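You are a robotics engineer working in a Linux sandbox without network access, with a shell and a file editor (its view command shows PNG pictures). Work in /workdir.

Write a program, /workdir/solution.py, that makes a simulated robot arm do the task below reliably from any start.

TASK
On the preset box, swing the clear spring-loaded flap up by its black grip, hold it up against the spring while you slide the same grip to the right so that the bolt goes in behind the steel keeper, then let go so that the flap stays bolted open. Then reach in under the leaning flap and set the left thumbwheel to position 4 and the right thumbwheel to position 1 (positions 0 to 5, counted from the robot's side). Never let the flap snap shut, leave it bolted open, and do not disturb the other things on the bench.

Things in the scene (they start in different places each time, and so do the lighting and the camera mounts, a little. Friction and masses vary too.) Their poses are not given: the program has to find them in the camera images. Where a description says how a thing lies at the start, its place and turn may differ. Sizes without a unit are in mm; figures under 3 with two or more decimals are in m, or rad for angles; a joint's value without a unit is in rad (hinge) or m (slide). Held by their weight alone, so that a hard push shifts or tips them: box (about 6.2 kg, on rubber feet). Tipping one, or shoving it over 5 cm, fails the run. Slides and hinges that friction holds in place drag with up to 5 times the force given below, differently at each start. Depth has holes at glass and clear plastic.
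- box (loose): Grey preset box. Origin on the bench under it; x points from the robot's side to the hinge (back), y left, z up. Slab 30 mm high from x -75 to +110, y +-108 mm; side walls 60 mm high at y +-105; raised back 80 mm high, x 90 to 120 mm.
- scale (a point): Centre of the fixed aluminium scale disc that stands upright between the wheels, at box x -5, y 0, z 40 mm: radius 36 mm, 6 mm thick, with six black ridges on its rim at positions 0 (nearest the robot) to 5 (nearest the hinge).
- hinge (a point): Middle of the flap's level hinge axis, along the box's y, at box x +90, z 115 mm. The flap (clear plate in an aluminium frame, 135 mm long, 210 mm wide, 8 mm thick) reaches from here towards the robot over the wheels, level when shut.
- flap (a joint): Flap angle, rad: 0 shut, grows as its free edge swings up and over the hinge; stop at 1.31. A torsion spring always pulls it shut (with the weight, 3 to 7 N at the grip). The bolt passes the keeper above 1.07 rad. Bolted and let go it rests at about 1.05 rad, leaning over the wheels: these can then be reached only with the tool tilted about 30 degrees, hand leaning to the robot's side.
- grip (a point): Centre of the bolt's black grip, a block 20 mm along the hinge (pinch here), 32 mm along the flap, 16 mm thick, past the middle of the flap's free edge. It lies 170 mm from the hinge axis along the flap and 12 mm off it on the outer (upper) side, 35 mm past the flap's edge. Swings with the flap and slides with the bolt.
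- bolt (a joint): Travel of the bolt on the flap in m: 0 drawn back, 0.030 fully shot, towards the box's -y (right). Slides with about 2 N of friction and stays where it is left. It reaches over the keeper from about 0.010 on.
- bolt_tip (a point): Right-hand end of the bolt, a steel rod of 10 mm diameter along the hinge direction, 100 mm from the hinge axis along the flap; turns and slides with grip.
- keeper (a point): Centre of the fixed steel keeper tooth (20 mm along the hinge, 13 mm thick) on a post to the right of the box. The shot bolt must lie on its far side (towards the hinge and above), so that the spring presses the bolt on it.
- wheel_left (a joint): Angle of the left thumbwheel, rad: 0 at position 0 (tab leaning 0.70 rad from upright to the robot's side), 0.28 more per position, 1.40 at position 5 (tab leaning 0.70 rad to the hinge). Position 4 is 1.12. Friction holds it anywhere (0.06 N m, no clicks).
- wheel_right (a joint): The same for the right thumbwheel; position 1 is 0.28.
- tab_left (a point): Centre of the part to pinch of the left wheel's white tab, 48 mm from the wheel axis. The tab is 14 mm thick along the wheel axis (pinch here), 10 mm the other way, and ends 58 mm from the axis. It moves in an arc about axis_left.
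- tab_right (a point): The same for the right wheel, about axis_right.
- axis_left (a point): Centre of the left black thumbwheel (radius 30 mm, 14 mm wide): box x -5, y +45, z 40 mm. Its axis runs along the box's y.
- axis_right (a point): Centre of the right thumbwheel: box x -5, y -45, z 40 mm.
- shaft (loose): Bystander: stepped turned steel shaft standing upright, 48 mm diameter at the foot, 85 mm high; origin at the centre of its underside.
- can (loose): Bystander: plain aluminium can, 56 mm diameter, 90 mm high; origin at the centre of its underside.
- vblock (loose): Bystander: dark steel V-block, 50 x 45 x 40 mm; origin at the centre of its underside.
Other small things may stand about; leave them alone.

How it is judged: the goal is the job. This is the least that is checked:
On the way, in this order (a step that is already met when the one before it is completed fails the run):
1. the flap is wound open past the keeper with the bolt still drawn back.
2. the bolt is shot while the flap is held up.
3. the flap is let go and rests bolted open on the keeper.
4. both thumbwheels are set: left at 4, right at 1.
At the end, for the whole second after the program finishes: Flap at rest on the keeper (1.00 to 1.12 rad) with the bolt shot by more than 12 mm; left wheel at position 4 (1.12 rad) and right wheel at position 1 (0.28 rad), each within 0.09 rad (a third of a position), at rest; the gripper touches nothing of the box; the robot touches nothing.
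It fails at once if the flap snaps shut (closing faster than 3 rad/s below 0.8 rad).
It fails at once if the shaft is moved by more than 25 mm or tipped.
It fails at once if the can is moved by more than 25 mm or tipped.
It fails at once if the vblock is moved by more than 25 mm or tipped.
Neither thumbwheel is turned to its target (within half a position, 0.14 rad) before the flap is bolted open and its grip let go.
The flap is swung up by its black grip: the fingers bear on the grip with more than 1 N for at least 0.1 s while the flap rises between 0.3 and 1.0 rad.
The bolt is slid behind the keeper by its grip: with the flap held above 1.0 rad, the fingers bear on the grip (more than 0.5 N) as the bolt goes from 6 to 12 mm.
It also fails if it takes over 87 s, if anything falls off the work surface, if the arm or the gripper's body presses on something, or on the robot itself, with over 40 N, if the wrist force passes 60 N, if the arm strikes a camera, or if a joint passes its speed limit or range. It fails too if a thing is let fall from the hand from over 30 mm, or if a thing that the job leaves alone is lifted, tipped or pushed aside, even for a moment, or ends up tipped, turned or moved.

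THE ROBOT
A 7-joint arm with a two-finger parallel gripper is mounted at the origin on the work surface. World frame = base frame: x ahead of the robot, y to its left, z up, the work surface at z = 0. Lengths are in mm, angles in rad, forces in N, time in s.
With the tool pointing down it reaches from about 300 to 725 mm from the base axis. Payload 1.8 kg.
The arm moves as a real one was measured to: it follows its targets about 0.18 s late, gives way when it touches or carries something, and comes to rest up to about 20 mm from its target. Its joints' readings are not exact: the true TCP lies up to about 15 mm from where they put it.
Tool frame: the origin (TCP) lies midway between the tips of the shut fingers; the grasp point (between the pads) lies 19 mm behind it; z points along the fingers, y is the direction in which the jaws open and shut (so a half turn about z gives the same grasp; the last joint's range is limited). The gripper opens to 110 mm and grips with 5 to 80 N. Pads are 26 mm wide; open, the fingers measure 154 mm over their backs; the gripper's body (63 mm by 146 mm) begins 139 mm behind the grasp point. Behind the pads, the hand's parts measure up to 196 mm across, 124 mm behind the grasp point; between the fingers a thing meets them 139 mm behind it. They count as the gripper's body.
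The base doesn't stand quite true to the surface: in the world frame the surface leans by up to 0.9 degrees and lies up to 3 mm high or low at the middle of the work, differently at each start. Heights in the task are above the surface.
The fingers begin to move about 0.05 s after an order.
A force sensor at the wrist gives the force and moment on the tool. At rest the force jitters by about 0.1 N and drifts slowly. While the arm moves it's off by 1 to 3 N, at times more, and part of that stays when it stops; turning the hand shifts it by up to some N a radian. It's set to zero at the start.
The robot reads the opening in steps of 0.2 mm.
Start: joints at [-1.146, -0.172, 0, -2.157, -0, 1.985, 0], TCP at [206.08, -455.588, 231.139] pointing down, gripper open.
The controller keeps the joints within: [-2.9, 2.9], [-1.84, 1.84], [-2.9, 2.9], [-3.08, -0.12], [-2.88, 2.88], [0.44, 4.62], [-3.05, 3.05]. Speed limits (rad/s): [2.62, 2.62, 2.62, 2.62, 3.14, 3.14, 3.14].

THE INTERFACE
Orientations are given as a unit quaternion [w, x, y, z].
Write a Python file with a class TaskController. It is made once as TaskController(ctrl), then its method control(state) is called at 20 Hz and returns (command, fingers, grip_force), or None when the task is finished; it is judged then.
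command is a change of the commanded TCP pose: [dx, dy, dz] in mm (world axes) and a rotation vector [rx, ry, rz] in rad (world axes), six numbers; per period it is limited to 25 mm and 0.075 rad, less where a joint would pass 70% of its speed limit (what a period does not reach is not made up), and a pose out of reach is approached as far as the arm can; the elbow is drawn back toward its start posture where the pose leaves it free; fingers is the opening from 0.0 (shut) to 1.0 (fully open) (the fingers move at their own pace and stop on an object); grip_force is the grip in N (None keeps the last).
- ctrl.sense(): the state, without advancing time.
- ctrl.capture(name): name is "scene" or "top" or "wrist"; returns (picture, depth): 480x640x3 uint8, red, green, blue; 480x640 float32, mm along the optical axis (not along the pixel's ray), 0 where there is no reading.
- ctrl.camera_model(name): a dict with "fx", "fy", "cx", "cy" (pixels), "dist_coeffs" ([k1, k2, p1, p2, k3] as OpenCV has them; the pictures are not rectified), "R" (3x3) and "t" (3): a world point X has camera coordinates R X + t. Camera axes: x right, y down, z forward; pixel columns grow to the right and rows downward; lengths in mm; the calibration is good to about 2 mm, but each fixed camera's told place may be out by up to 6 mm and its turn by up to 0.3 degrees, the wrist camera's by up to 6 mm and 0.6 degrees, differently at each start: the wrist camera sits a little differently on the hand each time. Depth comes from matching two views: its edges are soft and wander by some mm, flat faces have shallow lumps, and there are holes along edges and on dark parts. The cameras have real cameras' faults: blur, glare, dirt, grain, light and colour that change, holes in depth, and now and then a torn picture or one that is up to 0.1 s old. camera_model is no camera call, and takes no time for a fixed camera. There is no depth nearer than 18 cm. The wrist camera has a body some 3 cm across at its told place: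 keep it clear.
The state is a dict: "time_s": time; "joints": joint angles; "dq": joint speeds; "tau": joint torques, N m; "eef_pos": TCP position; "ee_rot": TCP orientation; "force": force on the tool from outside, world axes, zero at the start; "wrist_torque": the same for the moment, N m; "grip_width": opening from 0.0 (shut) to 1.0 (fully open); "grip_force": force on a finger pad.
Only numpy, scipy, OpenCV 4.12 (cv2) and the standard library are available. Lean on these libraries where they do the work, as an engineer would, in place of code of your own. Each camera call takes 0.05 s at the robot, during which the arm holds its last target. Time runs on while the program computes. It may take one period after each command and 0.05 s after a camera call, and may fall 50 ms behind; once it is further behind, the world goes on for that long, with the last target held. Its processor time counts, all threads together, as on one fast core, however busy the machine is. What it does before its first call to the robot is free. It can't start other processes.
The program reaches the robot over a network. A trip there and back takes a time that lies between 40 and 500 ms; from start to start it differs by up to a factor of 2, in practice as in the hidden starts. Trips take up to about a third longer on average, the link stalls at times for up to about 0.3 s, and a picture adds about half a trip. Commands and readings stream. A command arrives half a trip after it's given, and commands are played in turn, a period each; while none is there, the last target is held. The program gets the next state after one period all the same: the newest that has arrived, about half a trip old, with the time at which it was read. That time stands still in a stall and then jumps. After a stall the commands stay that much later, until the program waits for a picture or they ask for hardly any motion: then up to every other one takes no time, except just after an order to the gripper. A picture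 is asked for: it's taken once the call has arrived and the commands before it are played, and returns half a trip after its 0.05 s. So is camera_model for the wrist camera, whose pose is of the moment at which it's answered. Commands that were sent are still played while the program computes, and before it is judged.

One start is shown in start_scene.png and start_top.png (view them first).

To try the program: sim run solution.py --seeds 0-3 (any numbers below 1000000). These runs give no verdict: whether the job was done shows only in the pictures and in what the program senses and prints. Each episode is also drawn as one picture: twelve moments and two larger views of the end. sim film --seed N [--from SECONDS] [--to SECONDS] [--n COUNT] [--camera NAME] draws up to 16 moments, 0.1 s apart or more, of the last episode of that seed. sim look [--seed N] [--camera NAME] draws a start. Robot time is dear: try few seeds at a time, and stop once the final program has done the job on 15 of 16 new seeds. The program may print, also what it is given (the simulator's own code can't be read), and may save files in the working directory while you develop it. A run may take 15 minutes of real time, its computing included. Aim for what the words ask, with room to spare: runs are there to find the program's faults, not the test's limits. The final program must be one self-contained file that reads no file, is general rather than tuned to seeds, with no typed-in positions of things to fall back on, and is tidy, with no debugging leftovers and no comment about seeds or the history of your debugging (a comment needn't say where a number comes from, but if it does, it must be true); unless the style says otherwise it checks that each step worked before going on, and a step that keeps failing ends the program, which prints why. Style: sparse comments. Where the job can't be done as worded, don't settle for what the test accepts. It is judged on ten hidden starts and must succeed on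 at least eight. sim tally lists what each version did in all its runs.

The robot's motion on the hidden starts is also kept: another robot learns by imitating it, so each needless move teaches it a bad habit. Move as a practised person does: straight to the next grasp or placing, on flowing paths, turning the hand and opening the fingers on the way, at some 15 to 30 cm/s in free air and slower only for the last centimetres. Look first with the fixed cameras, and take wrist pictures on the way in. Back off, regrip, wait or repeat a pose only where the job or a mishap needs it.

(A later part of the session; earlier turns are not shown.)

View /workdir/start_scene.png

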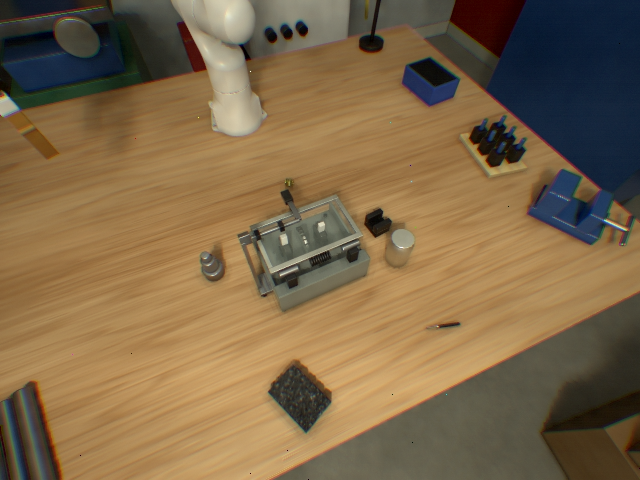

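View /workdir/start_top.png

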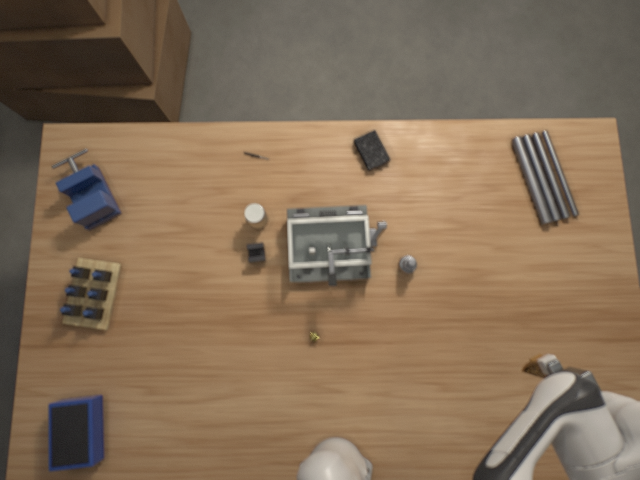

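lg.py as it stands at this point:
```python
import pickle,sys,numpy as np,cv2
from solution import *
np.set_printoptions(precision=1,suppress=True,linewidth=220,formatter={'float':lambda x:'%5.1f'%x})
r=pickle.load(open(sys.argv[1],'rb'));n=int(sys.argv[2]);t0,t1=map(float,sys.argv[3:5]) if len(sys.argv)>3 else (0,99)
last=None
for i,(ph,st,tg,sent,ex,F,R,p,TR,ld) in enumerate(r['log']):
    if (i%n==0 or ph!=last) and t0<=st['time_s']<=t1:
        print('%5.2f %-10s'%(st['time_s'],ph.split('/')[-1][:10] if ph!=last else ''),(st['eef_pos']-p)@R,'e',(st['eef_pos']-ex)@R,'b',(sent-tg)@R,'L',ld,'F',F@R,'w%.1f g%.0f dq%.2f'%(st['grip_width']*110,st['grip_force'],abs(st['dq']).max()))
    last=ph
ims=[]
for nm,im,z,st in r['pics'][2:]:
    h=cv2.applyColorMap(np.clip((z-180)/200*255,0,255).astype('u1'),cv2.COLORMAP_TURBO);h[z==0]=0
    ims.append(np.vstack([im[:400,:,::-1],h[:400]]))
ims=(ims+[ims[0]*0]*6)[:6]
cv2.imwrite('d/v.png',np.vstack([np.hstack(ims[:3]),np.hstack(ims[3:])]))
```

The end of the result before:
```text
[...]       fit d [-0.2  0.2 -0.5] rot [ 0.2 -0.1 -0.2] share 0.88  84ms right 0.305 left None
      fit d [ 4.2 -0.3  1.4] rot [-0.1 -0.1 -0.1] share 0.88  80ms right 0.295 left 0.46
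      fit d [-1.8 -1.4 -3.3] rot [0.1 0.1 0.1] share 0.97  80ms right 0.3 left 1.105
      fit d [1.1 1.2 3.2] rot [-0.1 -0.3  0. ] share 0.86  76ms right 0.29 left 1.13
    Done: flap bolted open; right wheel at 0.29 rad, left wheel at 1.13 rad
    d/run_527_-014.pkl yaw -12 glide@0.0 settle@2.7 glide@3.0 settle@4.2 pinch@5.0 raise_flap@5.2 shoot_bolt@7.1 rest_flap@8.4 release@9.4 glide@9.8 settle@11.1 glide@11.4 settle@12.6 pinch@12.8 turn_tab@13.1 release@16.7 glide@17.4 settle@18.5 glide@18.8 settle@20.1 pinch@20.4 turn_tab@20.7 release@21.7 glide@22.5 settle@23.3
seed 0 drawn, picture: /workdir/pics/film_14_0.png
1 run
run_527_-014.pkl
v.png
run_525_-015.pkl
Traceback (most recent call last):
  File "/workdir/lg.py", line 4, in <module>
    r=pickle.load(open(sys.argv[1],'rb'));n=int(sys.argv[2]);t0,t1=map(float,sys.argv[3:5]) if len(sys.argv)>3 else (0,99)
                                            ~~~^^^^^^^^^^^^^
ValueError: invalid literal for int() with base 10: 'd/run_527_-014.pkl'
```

```bash
cd /workdir; python3 lg.py d/run_527_-014.pkl 3 2.4 31
```

```text
 2.47            [-120.6 -42.2 210.4] e [ -2.1   0.4   3.7] b [  0.1   2.3  -3.0] L [  0.0   0.0   0.0] F [ -0.7   0.8   0.3] w58.0 g0 dq0.53
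 2.61            [-111.4 -14.8 201.2] e [ -3.9  -1.5   6.9] b [  0.3   1.7  -3.8] L [  0.0   0.0   0.0] F [ -0.7   1.1  -0.1] w58.0 g0 dq0.60
 2.67 settle     [-108.1  -7.8 195.5] e [ -3.6   0.0   5.7] b [  0.5   1.7  -4.0] L [  0.0   0.0   0.0] F [ -0.6   1.6  -0.4] w58.0 g0 dq0.55
 2.76            [-104.7  -2.6 185.8] e [ -3.8  -0.2   2.9] b [  1.0   1.7  -4.5] L [  0.0   0.0   0.0] F [ -0.0   1.4  -1.4] w58.0 g0 dq0.37
 2.92            [-102.2  -1.7 174.7] e [ -3.0  -1.3  -4.7] b [  1.9   2.1  -3.3] L [  0.0   0.0   0.0] F [  0.3   0.1  -0.9] w58.0 g0 dq0.14
 3.00 glide      [-100.9  -0.2 173.2] e [ -2.8  -1.7  -5.9] b [  2.3   2.4  -2.1] L [  0.0   0.0   0.0] F [ -0.5  -0.3  -0.5] w58.0 g0 dq0.05
 3.31            [-100.4   0.6 174.2] e [ -2.3  -0.8  -4.9] b [  2.5   2.2  -1.6] L [  0.0   0.0   0.0] F [ -0.3  -0.3  -0.3] w58.0 g0 dq0.03
 3.47            [-100.4   0.6 174.5] e [ -2.3  -0.8  -4.6] b [  3.0   1.3  -0.6] L [  0.0   0.0   0.0] F [ -0.7  -0.1  -0.4] w58.0 g0 dq0.04
 3.62            [-99.0  -0.3 175.2] e [ -1.3  -1.6  -2.6] b [  3.3   1.5   0.0] L [  0.0   0.0   0.0] F [ -1.0  -0.3  -0.3] w58.0 g0 dq0.11
 3.77            [-93.3  -1.2 171.1] e [  1.3  -2.2   2.4] b [  3.1   2.0  -0.5] L [  0.0   0.0   0.0] F [ -0.5  -0.3   0.9] w58.0 g0 dq0.37
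 3.92            [-86.7  -2.7 156.7] e [  2.3  -3.2   4.3] b [  2.8   2.4  -1.3] L [  0.0   0.0   0.0] F [ -0.3  -0.1  -0.5] w58.0 g0 dq0.53
 4.06            [-81.4  -3.1 137.9] e [  1.3  -3.3   3.1] b [  2.6   2.9  -1.9] L [  0.0   0.0   0.0] F [ -0.1  -0.7   0.5] w58.0 g0 dq0.51
 4.22 settle     [-77.8  -0.7 119.3] e [ -0.1  -0.8  -1.4] b [  2.6   3.1  -1.7] L [  0.0   0.0   0.0] F [  0.2  -0.6  -0.2] w58.0 g0 dq0.35
 4.37            [-76.8   0.9 109.7] e [ -1.6   0.9  -4.2] b [  3.0   2.9  -0.7] L [  0.0   0.0   0.0] F [ -0.7  -0.2  -1.1] w58.0 g0 dq0.12
 4.51            [-76.9   0.9 107.9] e [ -2.2   0.9  -4.4] b [  3.6   2.6   0.5] L [  0.0   0.0   0.0] F [ -0.1  -0.0  -0.0] w58.0 g0 dq0.04
 4.66            [-76.8   0.6 108.0] e [ -2.2   0.6  -4.0] b [  4.1   2.4   1.4] L [  0.0   0.0   0.0] F [ -0.4  -0.3  -0.2] w58.0 g0 dq0.04
 4.80            [-76.7   0.4 108.0] e [ -2.2   0.4  -4.0] b [  4.7   2.4   2.4] L [  0.0   0.0   0.0] F [ -0.5  -0.1  -0.4] w58.0 g0 dq0.04
 4.97 pinch      [-76.1  -0.8 108.4] e [ -1.6  -0.8  -3.5] b [  5.0   2.5   3.0] L [  0.0   0.0   0.0] F [  0.0   0.0   0.0] w58.0 g0 dq0.05
 5.12            [-75.0  -1.7 109.5] e [ -0.5  -1.7  -2.5] b [  5.0   2.5   3.0] L [  0.0   0.0   0.0] F [ -0.3  -0.2  -0.2] w49.0 g0 dq0.05
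 5.22 raise_flap [-74.6  -0.7 110.1] e [ -0.1  -0.7  -1.8] b [  5.8   2.7   4.8] L [  0.0   0.1   1.0] F [  1.3  -2.7  -1.2] w17.9 g25 dq0.09
 5.27            [-74.5  -1.0 110.2] e [ -0.0  -1.0  -1.7] b [  6.5   3.0   6.9] L [  0.0   0.2   1.8] F [ -0.1   1.6  -1.9] w17.9 g25 dq0.06
 5.42            [-74.5  -0.8 110.5] e [  0.1  -0.8  -1.5] b [  8.0   3.9  16.7] L [  0.0   0.5   3.1] F [ -0.0   0.4  -3.8] w17.9 g25 dq0.04
 5.56            [-74.3  -0.8 111.6] e [  0.1  -0.8  -2.0] b [  7.8   3.9  15.8] L [  0.0   0.5   2.5] F [ -0.1  -0.9  -4.3] w17.9 g25 dq0.20
 5.71            [-73.5  -1.3 120.0] e [ -0.4  -1.3  -4.5] b [ 10.1   3.9  16.6] L [  0.0   0.5   3.0] F [ -0.2  -2.1  -5.0] w17.9 g25 dq0.46
 5.87            [-70.1  -2.3 138.1] e [ -1.2  -2.3  -5.9] b [ 12.7   3.8  17.0] L [  0.1   0.4   3.5] F [ -0.3  -2.4  -6.8] w17.9 g25 dq0.49
 6.02            [-63.8  -3.2 157.8] e [ -2.1  -3.2  -7.1] b [ 15.3   3.8  17.1] L [  0.2   0.4   3.9] F [ -2.8  -1.7  -6.2] w17.9 g25 dq0.44
 6.17            [-54.7  -4.1 177.8] e [ -2.9  -4.1  -7.1] b [ 17.8   3.8  16.9] L [  0.2   0.4   4.3] F [ -2.6  -2.0  -7.1] w17.9 g25 dq0.37
 6.32            [-41.3  -5.0 199.2] e [ -1.9  -5.0  -4.3] b [ 20.0   3.3  15.8] L [  0.7   0.3   4.5] F [ -2.0  -2.9  -7.7] w17.9 g25 dq0.41
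 6.47            [-27.6  -5.7 215.4] e [ -3.0  -5.7  -4.9] b [ 21.8   3.1  14.5] L [  1.0   0.2   4.7] F [ -5.3  -2.9  -6.5] w17.9 g25 dq0.46
 6.62            [-13.1  -6.5 228.8] e [ -5.4  -6.5  -6.3] b [ 23.5   2.5  13.6] L [  1.1   0.0   5.1] F [ -7.4  -2.4  -4.6] w17.9 g25 dq0.49
 6.76            [  3.7  -7.3 241.1] e [ -7.4  -7.3  -6.4] b [ 25.2   2.2  13.2] L [  1.1  -0.1   5.7] F [ -8.2  -3.1  -2.9] w17.9 g25 dq0.50
 6.90            [ 21.8  -7.9 251.2] e [ -7.9  -7.9  -5.5] b [ 26.9   1.6  13.6] L [  1.0  -0.3   6.2] F [ -9.0  -3.0  -0.1] w17.9 g25 dq0.46
 7.06 shoot_bolt [ 38.0  -8.4 258.1] e [ -3.8  -8.4  -3.5] b [ 28.0   1.4  14.1] L [  0.9  -0.3   6.6] F [ -8.7  -2.9   0.6] w17.9 g25 dq0.27
 7.21            [ 45.4  -8.7 260.6] e [ -0.5  -8.7  -2.3] b [ 26.1  -1.0  13.7] L [  0.7   0.1   6.6] F [ -8.9  -2.8   0.5] w17.9 g25 dq0.10
 7.37            [ 46.9  -8.9 261.1] e [  0.4  -8.5  -2.1] b [ 23.9   1.7  13.1] L [  0.7   1.2   6.6] F [ -8.9  -0.8  -0.7] w17.9 g25 dq0.08
 7.51            [ 46.9  -9.3 261.1] e [  0.3  -3.1  -2.1] b [ 23.8   2.4  13.0] L [  0.7   1.5   6.6] F [ -8.4   2.4  -1.8] w17.9 g25 dq0.09
 7.66            [ 47.0  -9.7 261.1] e [  0.3   7.0  -2.1] b [ 23.8  -0.3  13.0] L [  0.7   0.6   6.7] F [ -7.9   6.1  -2.1] w18.2 g25 dq0.09
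 7.81            [ 47.3 -11.4 261.2] e [  0.6  16.5  -2.1] b [ 23.8  -5.3  13.0] L [  0.7  -1.1   6.7] F [ -7.5   8.3  -2.5] w18.2 g25 dq0.11
 7.97            [ 48.4 -19.0 261.5] e [  1.7  16.9  -1.8] b [ 23.4 -11.0  12.9] L [  0.7  -3.0   6.5] F [ -8.3   7.5  -1.2] w18.2 g25 dq0.11
 8.11            [ 49.4 -26.1 261.6] e [  2.7  11.8  -1.6] b [ 22.6 -14.5  12.6] L [  0.7  -4.2   6.3] F [ -8.4   7.3   0.0] w18.2 g25 dq0.09
 8.27            [ 50.1 -31.9 261.8] e [  3.4   6.3  -1.5] b [ 21.6 -15.8  12.6] L [  0.5  -4.6   5.9] F [ -8.8   7.4   0.5] w18.2 g25 dq0.06
 8.37 rest_flap  [ 50.4 -34.3 261.9] e [  3.7   4.0  -1.4] b [ 20.9 -15.4  12.5] L [  0.4  -4.5   5.7] F [ -8.9   6.8   0.5] w18.2 g25 dq0.04
 8.41            [ 50.5 -34.9 261.9] e [  3.8   3.4  -1.4] b [ 18.1 -13.9  11.9] L [  0.3  -4.2   5.6] F [ -9.0   7.0   0.7] w18.2 g25 dq0.04
 8.56            [ 50.5 -35.7 261.9] e [  3.8   2.6  -1.4] b [ 15.2  -8.8  11.5] L [  0.1  -3.4   5.3] F [ -8.6   7.1   1.0] w18.2 g25 dq0.02
 8.71            [ 46.9 -35.4 260.8] e [  3.5   2.9  -1.5] b [ 14.2  -6.7  11.7] L [ -0.2  -3.0   5.1] F [ -6.6   4.3   1.2] w18.2 g25 dq0.14
 8.86            [ 38.2 -35.1 257.9] e [  2.4   3.2  -1.7] b [ 13.8  -5.5  11.7] L [ -0.2  -2.6   5.0] F [ -6.0   3.9  -1.6] w18.2 g25 dq0.21
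 9.02            [ 30.9 -34.7 255.0] e [  3.2   3.6  -1.3] b [ 13.1  -4.8  11.6] L [ -0.2  -2.4   4.8] F [ -4.7   3.6  -0.7] w18.2 g25 dq0.21
 9.17            [ 24.9 -34.4 252.4] e [  5.3   3.9  -0.1] b [ 11.6  -4.1  11.0] L [ -0.2  -2.2   4.3] F [ -3.6   3.6  -1.1] w18.2 g25 dq0.20
 9.31            [ 23.6 -34.1 251.8] e [ 11.8   4.2   3.5] b [  8.3  -3.6   9.4] L [ -0.2  -2.0   3.2] F [  1.2   3.2  -0.8] w18.2 g25 dq0.18
 9.37 release    [ 23.4 -34.0 251.8] e [ 14.3   4.3   5.0] b [-11.2  -4.3  -0.1] L [ -0.2  -2.0   3.2] F [  2.5   3.6  -0.2] w18.2 g25 dq0.18
 9.45            [ 23.2 -33.8 251.7] e [ 19.1   4.5   8.0] b [  1.2   1.4   6.1] L [ -0.2  -2.0   3.2] F [  4.3   3.5   0.4] w18.2 g25 dq0.20
 9.61            [ 23.4 -33.5 252.0] e [ 13.3   2.9   6.5] b [  3.4   2.5   7.2] L [ -0.2  -2.0   3.2] F [  4.9   1.1  -1.4] w18.2 g25 dq0.01
 9.77            [ 23.9 -33.3 252.3] e [  2.7   1.1   1.5] b [  3.4   2.5   7.2] L [ -0.2  -2.0   3.2] F [  1.2  -0.1  -1.0] w19.9 g3 dq0.02
 9.81 glide      [ 24.1 -33.1 252.5] e [  1.9   1.1   1.3] b [  2.9   2.2   7.0] L [ -0.2  -2.0   3.2] F [ -0.3  -0.5  -0.2] w29.6 g0 dq0.02
 9.92            [ 24.7 -32.1 253.6] e [  1.6   2.0   2.0] b [ -1.3   1.7   6.4] L [ -0.2  -2.0   3.2] F [ -0.2   0.0  -0.1] w47.8 g0 dq0.02
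10.06            [ 25.0 -31.1 254.2] e [  1.7   2.9   2.4] b [ -2.2   0.9   5.1] L [ -0.2  -2.0   3.2] F [ -0.0   0.2  -0.1] w49.8 g0 dq0.01
10.22            [ 24.0 -30.5 253.8] e [  5.5   3.6   2.1] b [ -2.4  -0.1   2.7] L [ -0.2  -2.0   3.2] F [  0.6  -0.0   0.3] w50.0 g0 dq0.09
10.35            [ 12.7 -30.9 249.5] e [ 12.6   3.4   1.2] b [ -1.8  -0.6   1.1] L [ -0.2  -2.0   3.2] F [  1.5  -0.8  -0.1] w50.0 g0 dq0.46
10.52            [-11.1 -32.9 236.9] e [ 10.7   2.5   2.2] b [ -1.4  -0.9   0.6] L [ -0.2  -2.0   3.2] F [  0.1  -0.4   1.2] w50.0 g0 dq0.84
10.65            [-26.8 -36.5 217.1] e [  7.5   1.0   6.3] b [ -1.4  -1.0   0.2] L [ -0.2  -2.0   3.2] F [ -0.1  -0.8   1.4] w50.0 g0 dq0.83
10.82            [-36.1 -39.4 184.9] e [  0.7   0.4   1.5] b [ -1.2  -1.0   0.1] L [ -0.2  -2.0   3.2] F [ -0.6  -1.5  -0.6] w50.0 g0 dq0.98
10.97            [-37.6 -42.1 158.9] e [ -4.2   0.0   2.8] b [ -0.7  -1.0  -0.1] L [ -0.2  -2.0   3.2] F [ -0.4   0.2  -0.8] w50.0 g0 dq0.95
11.12 settle     [-34.9 -46.2 137.5] e [ -6.3  -2.3   2.2] b [  0.2  -0.8  -0.5] L [ -0.2  -2.0   3.2] F [ -0.7  -1.2  -1.1] w50.0 g0 dq0.64
11.27            [-31.8 -47.7 123.5] e [ -6.0  -3.0  -1.9] b [  1.7  -0.1  -0.3] L [ -0.2  -2.0   3.2] F [ -0.1  -0.3  -0.5] w50.0 g0 dq0.25
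11.41 glide      [-29.6 -51.7 119.3] e [ -6.2  -2.3  -4.3] b [  3.4   0.5   1.1] L [ -0.2  -2.0   3.2] F [ -0.2   0.0  -0.1] w50.0 g0 dq0.04
11.80            [-28.2 -49.8 120.6] e [ -4.8  -0.4  -3.0] b [  5.4   1.1   2.2] L [ -0.2  -2.0   3.2] F [  0.1  -0.0  -0.0] w50.0 g0 dq0.01
11.94            [-27.4 -49.8 121.4] e [ -4.1  -0.4  -2.0] b [  6.6   1.5   2.9] L [ -0.2  -2.0   3.2] F [  0.3   0.0  -0.2] w50.0 g0 dq0.03
12.09            [-24.6 -49.8 121.8] e [ -3.6  -1.1   2.0] b [  7.5   1.7   2.5] L [ -0.2  -2.0   3.2] F [  0.1   0.1   0.3] w50.0 g0 dq0.16
12.24            [-18.7 -49.5 116.7] e [ -3.2  -2.2   6.0] b [  8.0   1.9   1.2] L [ -0.2  -2.0   3.2] F [ -0.2   0.3   0.3] w50.0 g0 dq0.34
12.40            [-11.2 -49.8 104.3] e [ -2.3  -3.7   4.7] b [  8.4   2.4   0.2] L [ -0.2  -2.0   3.2] F [ -0.9   0.2  -0.5] w50.0 g0 dq0.60
12.54            [ -4.8 -50.1  91.1] e [ -2.3  -4.8   2.2] b [  8.8   3.3  -0.2] L [ -0.2  -2.0   3.2] F [  0.0   0.6  -0.1] w50.0 g0 dq0.77
12.64 settle     [ -1.2 -49.8  83.1] e [ -1.8  -4.7  -0.4] b [  9.0   4.0   0.0] L [ -0.2  -2.0   3.2] F [ -0.2   0.1  -0.3] w50.0 g0 dq0.66
12.70            [  0.4 -49.3  79.7] e [ -1.3  -4.3  -2.0] b [  9.1   4.3   0.3] L [ -0.2  -2.0   3.2] F [  0.2  -0.7  -0.6] w50.0 g0 dq0.52
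12.84 pinch      [  3.1 -47.5  75.8] e [ -0.1  -2.5  -3.2] b [  9.1   4.8   1.0] L [  0.0   0.0   0.0] F [  0.0   0.0   0.0] w50.0 g0 dq0.17
12.99            [  4.9 -45.1  76.6] e [  1.3  -0.1  -1.9] b [  9.1   4.8   1.0] L [  0.0   0.0   0.0] F [  0.1  -0.1   0.5] w43.3 g0 dq0.02
13.09 turn_tab   [  5.6 -44.6  77.2] e [  2.0   0.4  -1.2] b [  8.6   3.8   1.4] L [ -0.6  -0.3   0.0] F [ -0.2  -8.7   0.5] w11.7 g19 dq0.10
13.15            [  5.7 -45.4  77.1] e [  2.1  -0.4  -1.3] b [  7.2   3.8   1.4] L [ -1.1  -0.3   0.1] F [ -4.5  -1.3   5.0] w11.7 g18 dq0.03
13.30            [  5.7 -45.4  77.1] e [  2.1  -0.4  -1.2] b [  1.3   3.8   1.4] L [ -1.9  -0.3   0.4] F [ -4.6  -0.8   3.8] w11.7 g18 dq0.00
13.44            [  5.6 -45.4  77.2] e [  0.7  -0.4  -1.0] b [ -1.1   3.7   2.9] L [ -1.4  -0.3   0.6] F [ -0.1  -0.7  -0.8] w11.7 g18 dq0.18
13.60            [  4.5 -45.3  77.4] e [  3.0  -0.3  -1.0] b [ -2.4   3.7   1.3] L [ -1.7  -0.3  -0.2] F [  6.9  -1.8  -5.3] w11.7 g18 dq0.38
13.74            [  3.3 -45.2  77.4] e [  8.4  -0.2  -0.6] b [ -4.2   3.6  -1.0] L [ -2.4  -0.4  -0.8] F [  7.9  -2.3  -3.5] w11.7 g18 dq0.15
13.89            [  1.1 -44.9  77.4] e [ 12.7   0.1   0.6] b [ -7.7   3.2  -3.7] L [ -3.7  -0.5  -1.4] F [  8.5  -3.2  -2.8] w11.7 g18 dq0.12
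14.04            [ -2.1 -44.7  77.3] e [ 13.5   0.3   1.7] b [-11.5   2.7  -6.4] L [ -5.1  -0.7  -1.9] F [  9.4  -2.9  -2.8] w11.7 g18 dq0.10
14.19            [ -4.3 -44.5  77.1] e [ 12.5   0.5   1.8] b [-14.7   2.3  -9.0] L [ -6.3  -0.8  -2.5] F [ 10.2  -3.0  -2.5] w11.7 g18 dq0.10
14.35            [ -5.8 -44.4  76.8] e [ 11.2   0.6   1.7] b [-17.6   2.0 -11.2] L [ -7.4  -0.9  -3.0] F [ 10.5  -2.8  -1.6] w11.7 g18 dq0.09
14.49            [ -7.1 -44.3  76.6] e [  9.9   0.7   1.5] b [-20.2   1.7 -13.2] L [ -8.3  -1.0  -3.5] F [ 10.4  -2.5  -0.7] w11.7 g18 dq0.09
14.64            [ -8.7 -44.2  76.3] e [  8.3   0.8   1.1] b [-22.3   1.4 -14.7] L [ -9.1  -1.1  -3.8] F [ 10.3  -2.8  -0.3] w11.7 g18 dq0.09
14.80            [-10.5 -44.1  75.9] e [  6.6   0.9   0.7] b [-23.9   1.2 -15.9] L [ -9.7  -1.2  -4.1] F [ 10.2  -2.5   0.5] w11.7 g18 dq0.07
14.95            [-11.9 -44.0  75.5] e [  5.2   1.0   0.3] b [-25.2   1.0 -16.8] L [-10.2  -1.3  -4.2] F [ 10.0  -2.4   0.6] w11.7 g18 dq0.05
15.09            [-13.0 -43.9  75.2] e [  4.1   1.1   0.0] b [-26.1   0.9 -17.4] L [-10.5  -1.3  -4.3] F [  9.6  -2.0   1.4] w11.7 g18 dq0.04
15.24            [-14.0 -43.8  74.9] e [  3.1   1.2  -0.3] b [-26.8   0.8 -17.9] L [-10.8  -1.3  -4.4] F [ 10.3  -1.9   1.1] w11.7 g18 dq0.03
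15.39            [-14.7 -43.8  74.6] e [  2.4   1.2  -0.5] b [-27.3   0.7 -18.2] L [-10.9  -1.3  -4.4] F [  9.9  -2.3   1.5] w11.7 g18 dq0.02
15.54            [-15.3 -43.8  74.4] e [  1.8   1.2  -0.7] b [-27.6   0.7 -18.5] L [-11.0  -1.4  -4.5] F [ 10.0  -2.2   1.3] w11.7 g18 dq0.02
15.87            [-13.8 -44.9  75.7] e [  1.5   1.2  -0.8] b [-28.0   1.8 -18.6] L [-11.1  -1.4  -4.5] F [ 10.4  -2.0   1.2] w11.7 g18 dq0.00
16.02            [-13.7 -45.0  75.8] e [  1.2   0.7  -0.6] b [-27.8   1.4 -19.2] L [-11.2  -1.4  -4.7] F [ 10.7  -1.8   0.3] w11.7 g18 dq0.00
16.18            [-13.9 -45.0  75.6] e [  1.2   0.1  -0.3] b [-28.1   1.4 -19.7] L [-11.3  -1.4  -4.8] F [  9.7  -1.4   2.4] w11.7 g18 dq0.00
16.32            [-14.1 -44.9  75.5] e [  2.3   0.1   0.1] b [-28.9   1.3 -20.1] L [-11.6  -1.4  -4.8] F [  9.3  -2.0   3.0] w11.7 g18 dq0.02
16.40            [-14.4 -44.9  75.4] e [  2.6   0.1   0.2] b [-29.6   1.2 -20.4] L [-11.9  -1.4  -4.8] F [  9.2  -2.3   2.9] w11.7 g18 dq0.01
16.62            [-15.2 -44.8  75.1] e [  1.9   0.2  -0.1] b [-30.0   1.2 -20.6] L [-12.0  -1.4  -4.8] F [  9.7  -2.0   2.7] w11.7 g18 dq0.01
16.73 release    [-15.1 -44.9  75.6] e [  1.5   0.2  -0.2] b [-17.9   2.2 -11.4] L [-12.0  -1.4  -4.8] F [  9.5  -1.6   2.9] w11.7 g18 dq0.01
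16.98            [-15.7 -44.8  75.3] e [  0.9   0.2  -0.5] b [ -6.5   3.4  -3.9] L [-12.0  -1.4  -4.8] F [  9.7  -1.9   2.8] w11.7 g18 dq0.00
17.14            [-15.4 -44.8  75.7] e [  1.2   0.2  -0.0] b [  6.8   4.7   4.8] L [-12.0  -1.4  -4.8] F [  8.1  -1.1  -2.0] w11.7 g18 dq0.34
17.28            [-14.8 -45.2  75.8] e [  1.0  -0.3   0.4] b [  6.8   4.7   4.8] L [-12.0  -1.4  -4.8] F [ -3.0  -1.9   2.8] w11.7 g18 dq0.49
17.39 glide      [-13.0 -43.4  76.9] e [  2.6   1.4   1.5] b [  5.9   4.5   4.3] L [-12.0  -1.4  -4.8] F [  0.7   0.2   0.1] w37.1 g0 dq0.17
17.44            [-11.9 -42.1  77.8] e [  3.7   2.7   2.5] b [  4.9   4.1   4.9] L [-12.0  -1.4  -4.8] F [  0.4   0.1  -0.2] w45.5 g0 dq0.10
17.59            [-11.1 -40.4  78.7] e [  4.5   4.4   3.3] b [  2.7   3.4   7.1] L [-12.0  -1.4  -4.8] F [ -0.0   0.3  -0.1] w49.8 g0 dq0.07
17.74            [-12.8 -39.5  79.0] e [  3.3   5.3   1.6] b [  2.2   4.3   5.8] L [-12.0  -1.4  -4.8] F [ -0.3  -0.3  -0.6] w50.0 g0 dq0.61
17.88            [-15.9 -36.3  86.5] e [  3.9   5.7  -3.9] b [  2.2   4.8   4.7] L [-12.0  -1.4  -4.8] F [  0.5  -0.4  -0.9] w50.0 g0 dq0.54
18.04            [-19.5 -21.4 106.7] e [  5.9   6.9  -3.3] b [  2.1   4.5   3.8] L [-12.0  -1.4  -4.8] F [ -0.1  -0.8   0.6] w50.0 g0 dq0.51
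18.19            [-23.9   2.8 124.1] e [  5.1   7.7   0.9] b [  2.2   3.7   2.5] L [-12.0  -1.4  -4.8] F [ -0.7  -1.6   0.6] w50.0 g0 dq0.52
18.32            [-27.9  27.8 130.1] e [  1.9   7.1   2.1] b [  2.9   2.0   0.6] L [-12.0  -1.4  -4.8] F [  0.1   1.2   2.0] w50.0 g0 dq0.53
18.48 settle     [-31.3  46.6 128.8] e [ -3.3   8.3   2.7] b [  3.3   0.9   0.0] L [-12.0  -1.4  -4.8] F [ -0.4   1.2  -0.1] w50.0 g0 dq0.39
18.63            [-31.7  45.7 124.7] e [ -5.6   1.9   1.6] b [  4.9   0.1  -0.4] L [-12.0  -1.4  -4.8] F [ -0.3   0.8  -0.3] w50.0 g0 dq0.13
18.79            [-30.5  41.2 122.0] e [ -4.8  -3.6  -0.4] b [  6.2   1.3  -0.2] L [-12.0  -1.4  -4.8] F [  0.3   0.1   0.3] w50.0 g0 dq0.06
18.83 glide      [-34.3  40.7 120.4] e [ -4.5  -4.5  -0.7] b [  6.5   1.9  -0.1] L [-12.0  -1.4  -4.8] F [ -0.1  -0.1   0.1] w50.0 g0 dq0.05
19.21            [-31.3  41.2 120.2] e [ -1.6  -3.9  -0.8] b [  6.7   2.0  -0.7] L [-12.0  -1.4  -4.8] F [ -0.1   0.2   0.2] w50.0 g0 dq0.01
19.35            [-31.0  41.5 120.2] e [ -1.2  -3.6  -0.8] b [  6.9   0.9  -1.3] L [-12.0  -1.4  -4.8] F [ -0.1   0.1   0.1] w50.0 g0 dq0.07
19.50            [-29.8  40.7 118.3] e [ -0.7  -4.4  -0.4] b [  7.3   1.4  -1.1] L [-12.0  -1.4  -4.8] F [ -0.1   0.4   0.8] w50.0 g0 dq0.31
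19.65            [-26.5  37.8 110.9] e [ -0.1  -7.3   0.7] b [  7.5   2.8  -1.2] L [-12.0  -1.4  -4.8] F [ -0.3   0.6   0.8] w50.0 g0 dq0.75
19.80            [-21.7  35.1  98.1] e [ -0.1  -9.9  -0.4] b [  7.7   4.6  -1.0] L [-12.0  -1.4  -4.8] F [ -0.6   0.3   0.1] w50.0 g0 dq1.16
19.95            [-16.5  35.0  84.9] e [ -0.1 -10.0  -2.6] b [  7.8   6.5  -0.4] L [-12.0  -1.4  -4.8] F [  0.0  -0.7  -0.0] w50.0 g0 dq1.16
20.05 settle     [-13.3  36.5  78.7] e [  0.2  -8.5  -3.5] b [  7.7   7.7   0.1] L [-12.0  -1.4  -4.8] F [  0.1  -0.4  -0.9] w50.0 g0 dq0.80
20.11            [-11.9  37.8  76.6] e [  0.7  -7.2  -3.7] b [  7.7   8.2   0.4] L [-12.0  -1.4  -4.8] F [  0.9  -0.5  -0.3] w50.0 g0 dq0.54
20.26            [ -9.5  42.0  75.6] e [  1.6  -3.0  -2.1] b [  7.2   8.9   1.0] L [-12.0  -1.4  -4.8] F [  0.4   0.1   0.1] w50.0 g0 dq0.10
20.40 pinch      [ -8.4  45.6  76.9] e [  2.4   0.6  -0.4] b [  6.8   8.7   1.0] L [  0.0   0.0   0.0] F [  0.0   0.0   0.0] w50.0 g0 dq0.02
20.55            [ -8.0  46.0  77.3] e [  2.8   1.0   0.1] b [  6.8   8.7   1.0] L [  0.0   0.0   0.0] F [  0.2  -0.5  -0.4] w43.3 g0 dq0.00
20.66 turn_tab   [ -7.9  44.7  77.2] e [  2.9  -0.3   0.0] b [  8.9   8.5   2.8] L [  0.2  -0.1   0.1] F [ -5.3  -3.0   2.6] w11.7 g18 dq0.05
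20.70            [ -7.9  44.6  77.1] e [  2.9  -0.4  -0.1] b [  9.4   8.5   3.3] L [  0.3  -0.1   0.2] F [ -3.3  -1.3   4.4] w11.7 g18 dq0.01
20.86            [ -7.7  44.7  77.2] e [  3.0  -0.3   0.0] b [ 10.5   8.5   5.6] L [  0.4  -0.1   0.6] F [ -5.1  -2.0   3.9] w11.7 g18 dq0.00
21.00            [ -7.6  44.7  77.3] e [  0.3  -0.3  -0.5] b [ 10.0   8.5   6.3] L [  0.0  -0.1   0.8] F [ -6.7  -1.9   3.2] w11.7 g18 dq0.01
21.15            [ -7.0  44.6  77.5] e [ -3.2  -0.4  -0.8] b [ 11.5   8.5   6.3] L [  0.5  -0.1   0.8] F [ -7.8  -1.3   3.2] w11.7 g18 dq0.06
21.31            [ -1.9  44.4  78.0] e [ -4.7  -0.6  -0.4] b [ 13.2   8.5   5.7] L [  1.2  -0.1   0.9] F [-10.7  -1.3   6.3] w11.7 g18 dq0.56
21.45            [  7.4  43.9  77.6] e [ -2.7  -1.1   0.2] b [ 13.8   8.5   5.4] L [  1.4  -0.1   1.0] F [ -9.4  -1.0   7.7] w11.9 g18 dq0.98
21.61            [ 18.6  43.5  75.0] e [  1.7  -1.5  -0.6] b [ 12.6   8.5   5.3] L [  0.9  -0.1   1.0] F [ -7.7  -0.2   6.1] w11.7 g18 dq0.93
21.70 release    [ 24.5  44.8  76.6] e [  0.6  -1.7  -0.1] b [  8.0   9.7   5.8] L [  0.7  -0.1   1.0] F [ -6.7  -1.4   5.4] w11.7 g18 dq0.60
21.98            [ 27.0  44.8  75.3] e [  2.9  -1.7  -1.2] b [  6.4   9.2   5.4] L [  0.7  -0.1   1.0] F [ -7.0  -2.2   6.0] w11.7 g18 dq0.00
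22.12            [ 27.0  44.8  75.3] e [  2.6  -1.7  -1.1] b [  4.6   8.7   4.9] L [  0.7  -0.1   1.0] F [ -6.9  -2.2   5.9] w11.7 g18 dq0.00
22.15            [ 27.0  44.8  75.4] e [  0.9  -0.5  -0.4] b [  4.6   8.7   4.9] L [  0.7  -0.1   1.0] F [ -7.3  -1.7   5.2] w11.7 g18 dq0.01
22.42            [ 26.7  44.8  75.7] e [ -0.1  -0.0   0.3] b [  4.6   8.7   4.9] L [  0.7  -0.1   1.0] F [  1.1  -0.5  -5.5] w11.7 g18 dq0.01
22.52 glide      [ 27.2  45.1  76.3] e [  0.4   0.3   0.9] b [  4.5   8.7   4.9] L [  0.7  -0.1   1.0] F [  0.2  -0.1  -0.2] w37.1 g0 dq0.03
22.57            [ 27.3  45.3  76.6] e [  0.5   0.5   1.1] b [  3.7   8.6   5.5] L [  0.7  -0.1   1.0] F [  0.2  -0.3   0.0] w44.5 g0 dq0.02
22.72            [ 27.4  45.9  76.8] e [  0.5   1.1   1.3] b [  1.0   8.3   7.3] L [  0.7  -0.1   1.0] F [  0.1  -0.2  -0.1] w49.8 g0 dq0.03
22.88            [ 27.6  46.4  77.2] e [  2.3   1.6   0.4] b [  0.6   7.9   7.1] L [  0.7  -0.1   1.0] F [ -0.0   0.1  -1.2] w50.0 g0 dq0.13
23.02            [ 29.0  49.8  85.9] e [ 14.1   4.9  -0.2] b [ -1.3   7.3   7.3] L [  0.7  -0.1   1.0] F [ -0.2  -0.1  -0.5] w50.0 g0 dq1.35
23.18            [ 22.6  55.3  95.1] e [ 25.7  10.4  -7.1] b [ -3.9   6.3   7.8] L [  0.7  -0.1   1.0] F [ -0.5   0.2  -0.2] w50.0 g0 dq1.77
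23.32 settle     [  9.5  59.3  98.8] e [ 27.1  14.4 -16.3] b [ -8.0   4.2  10.1] L [  0.7  -0.1   1.0] F [  0.3  -0.0  -0.6] w50.0 g0 dq1.68
23.48            [ -5.2  60.3 105.6] e [ 18.8  15.3 -15.2] b [-12.7   0.4  14.1] L [  0.7  -0.1   1.0] F [ -0.0  -0.5  -0.4] w50.0 g0 dq0.87
23.62            [-12.9  58.3 113.5] e [ 12.5  13.3  -8.5] b [-15.6  -3.1  16.2] L [  0.7  -0.1   1.0] F [  0.4   0.3   0.2] w50.0 g0 dq0.38
23.77            [-17.5  54.1 118.2] e [  8.0   9.1  -4.0] b [-17.3  -5.1  16.8] L [  0.7  -0.1   1.0] F [  0.0   0.5   0.3] w50.0 g0 dq0.33
23.93            [-21.3  49.1 121.2] e [  4.3   4.1  -1.1] b [-18.2  -6.0  17.0] L [  0.7  -0.1   1.0] F [  0.5  -0.5  -0.3] w50.0 g0 dq0.26
24.06            [-23.5  45.5 123.2] e [  2.1   0.5   0.9] b [-18.6  -5.9  16.7] L [  0.7  -0.1   1.0] F [ -0.0  -0.1  -0.6] w50.0 g0 dq0.16
24.06            [-23.5  45.5 123.2] e [  2.1   0.5   0.9] b [-18.7  -5.9  16.6] L [  0.7  -0.1   1.0] F [ -0.0  -0.1  -0.6] w50.0 g0 dq0.16
```

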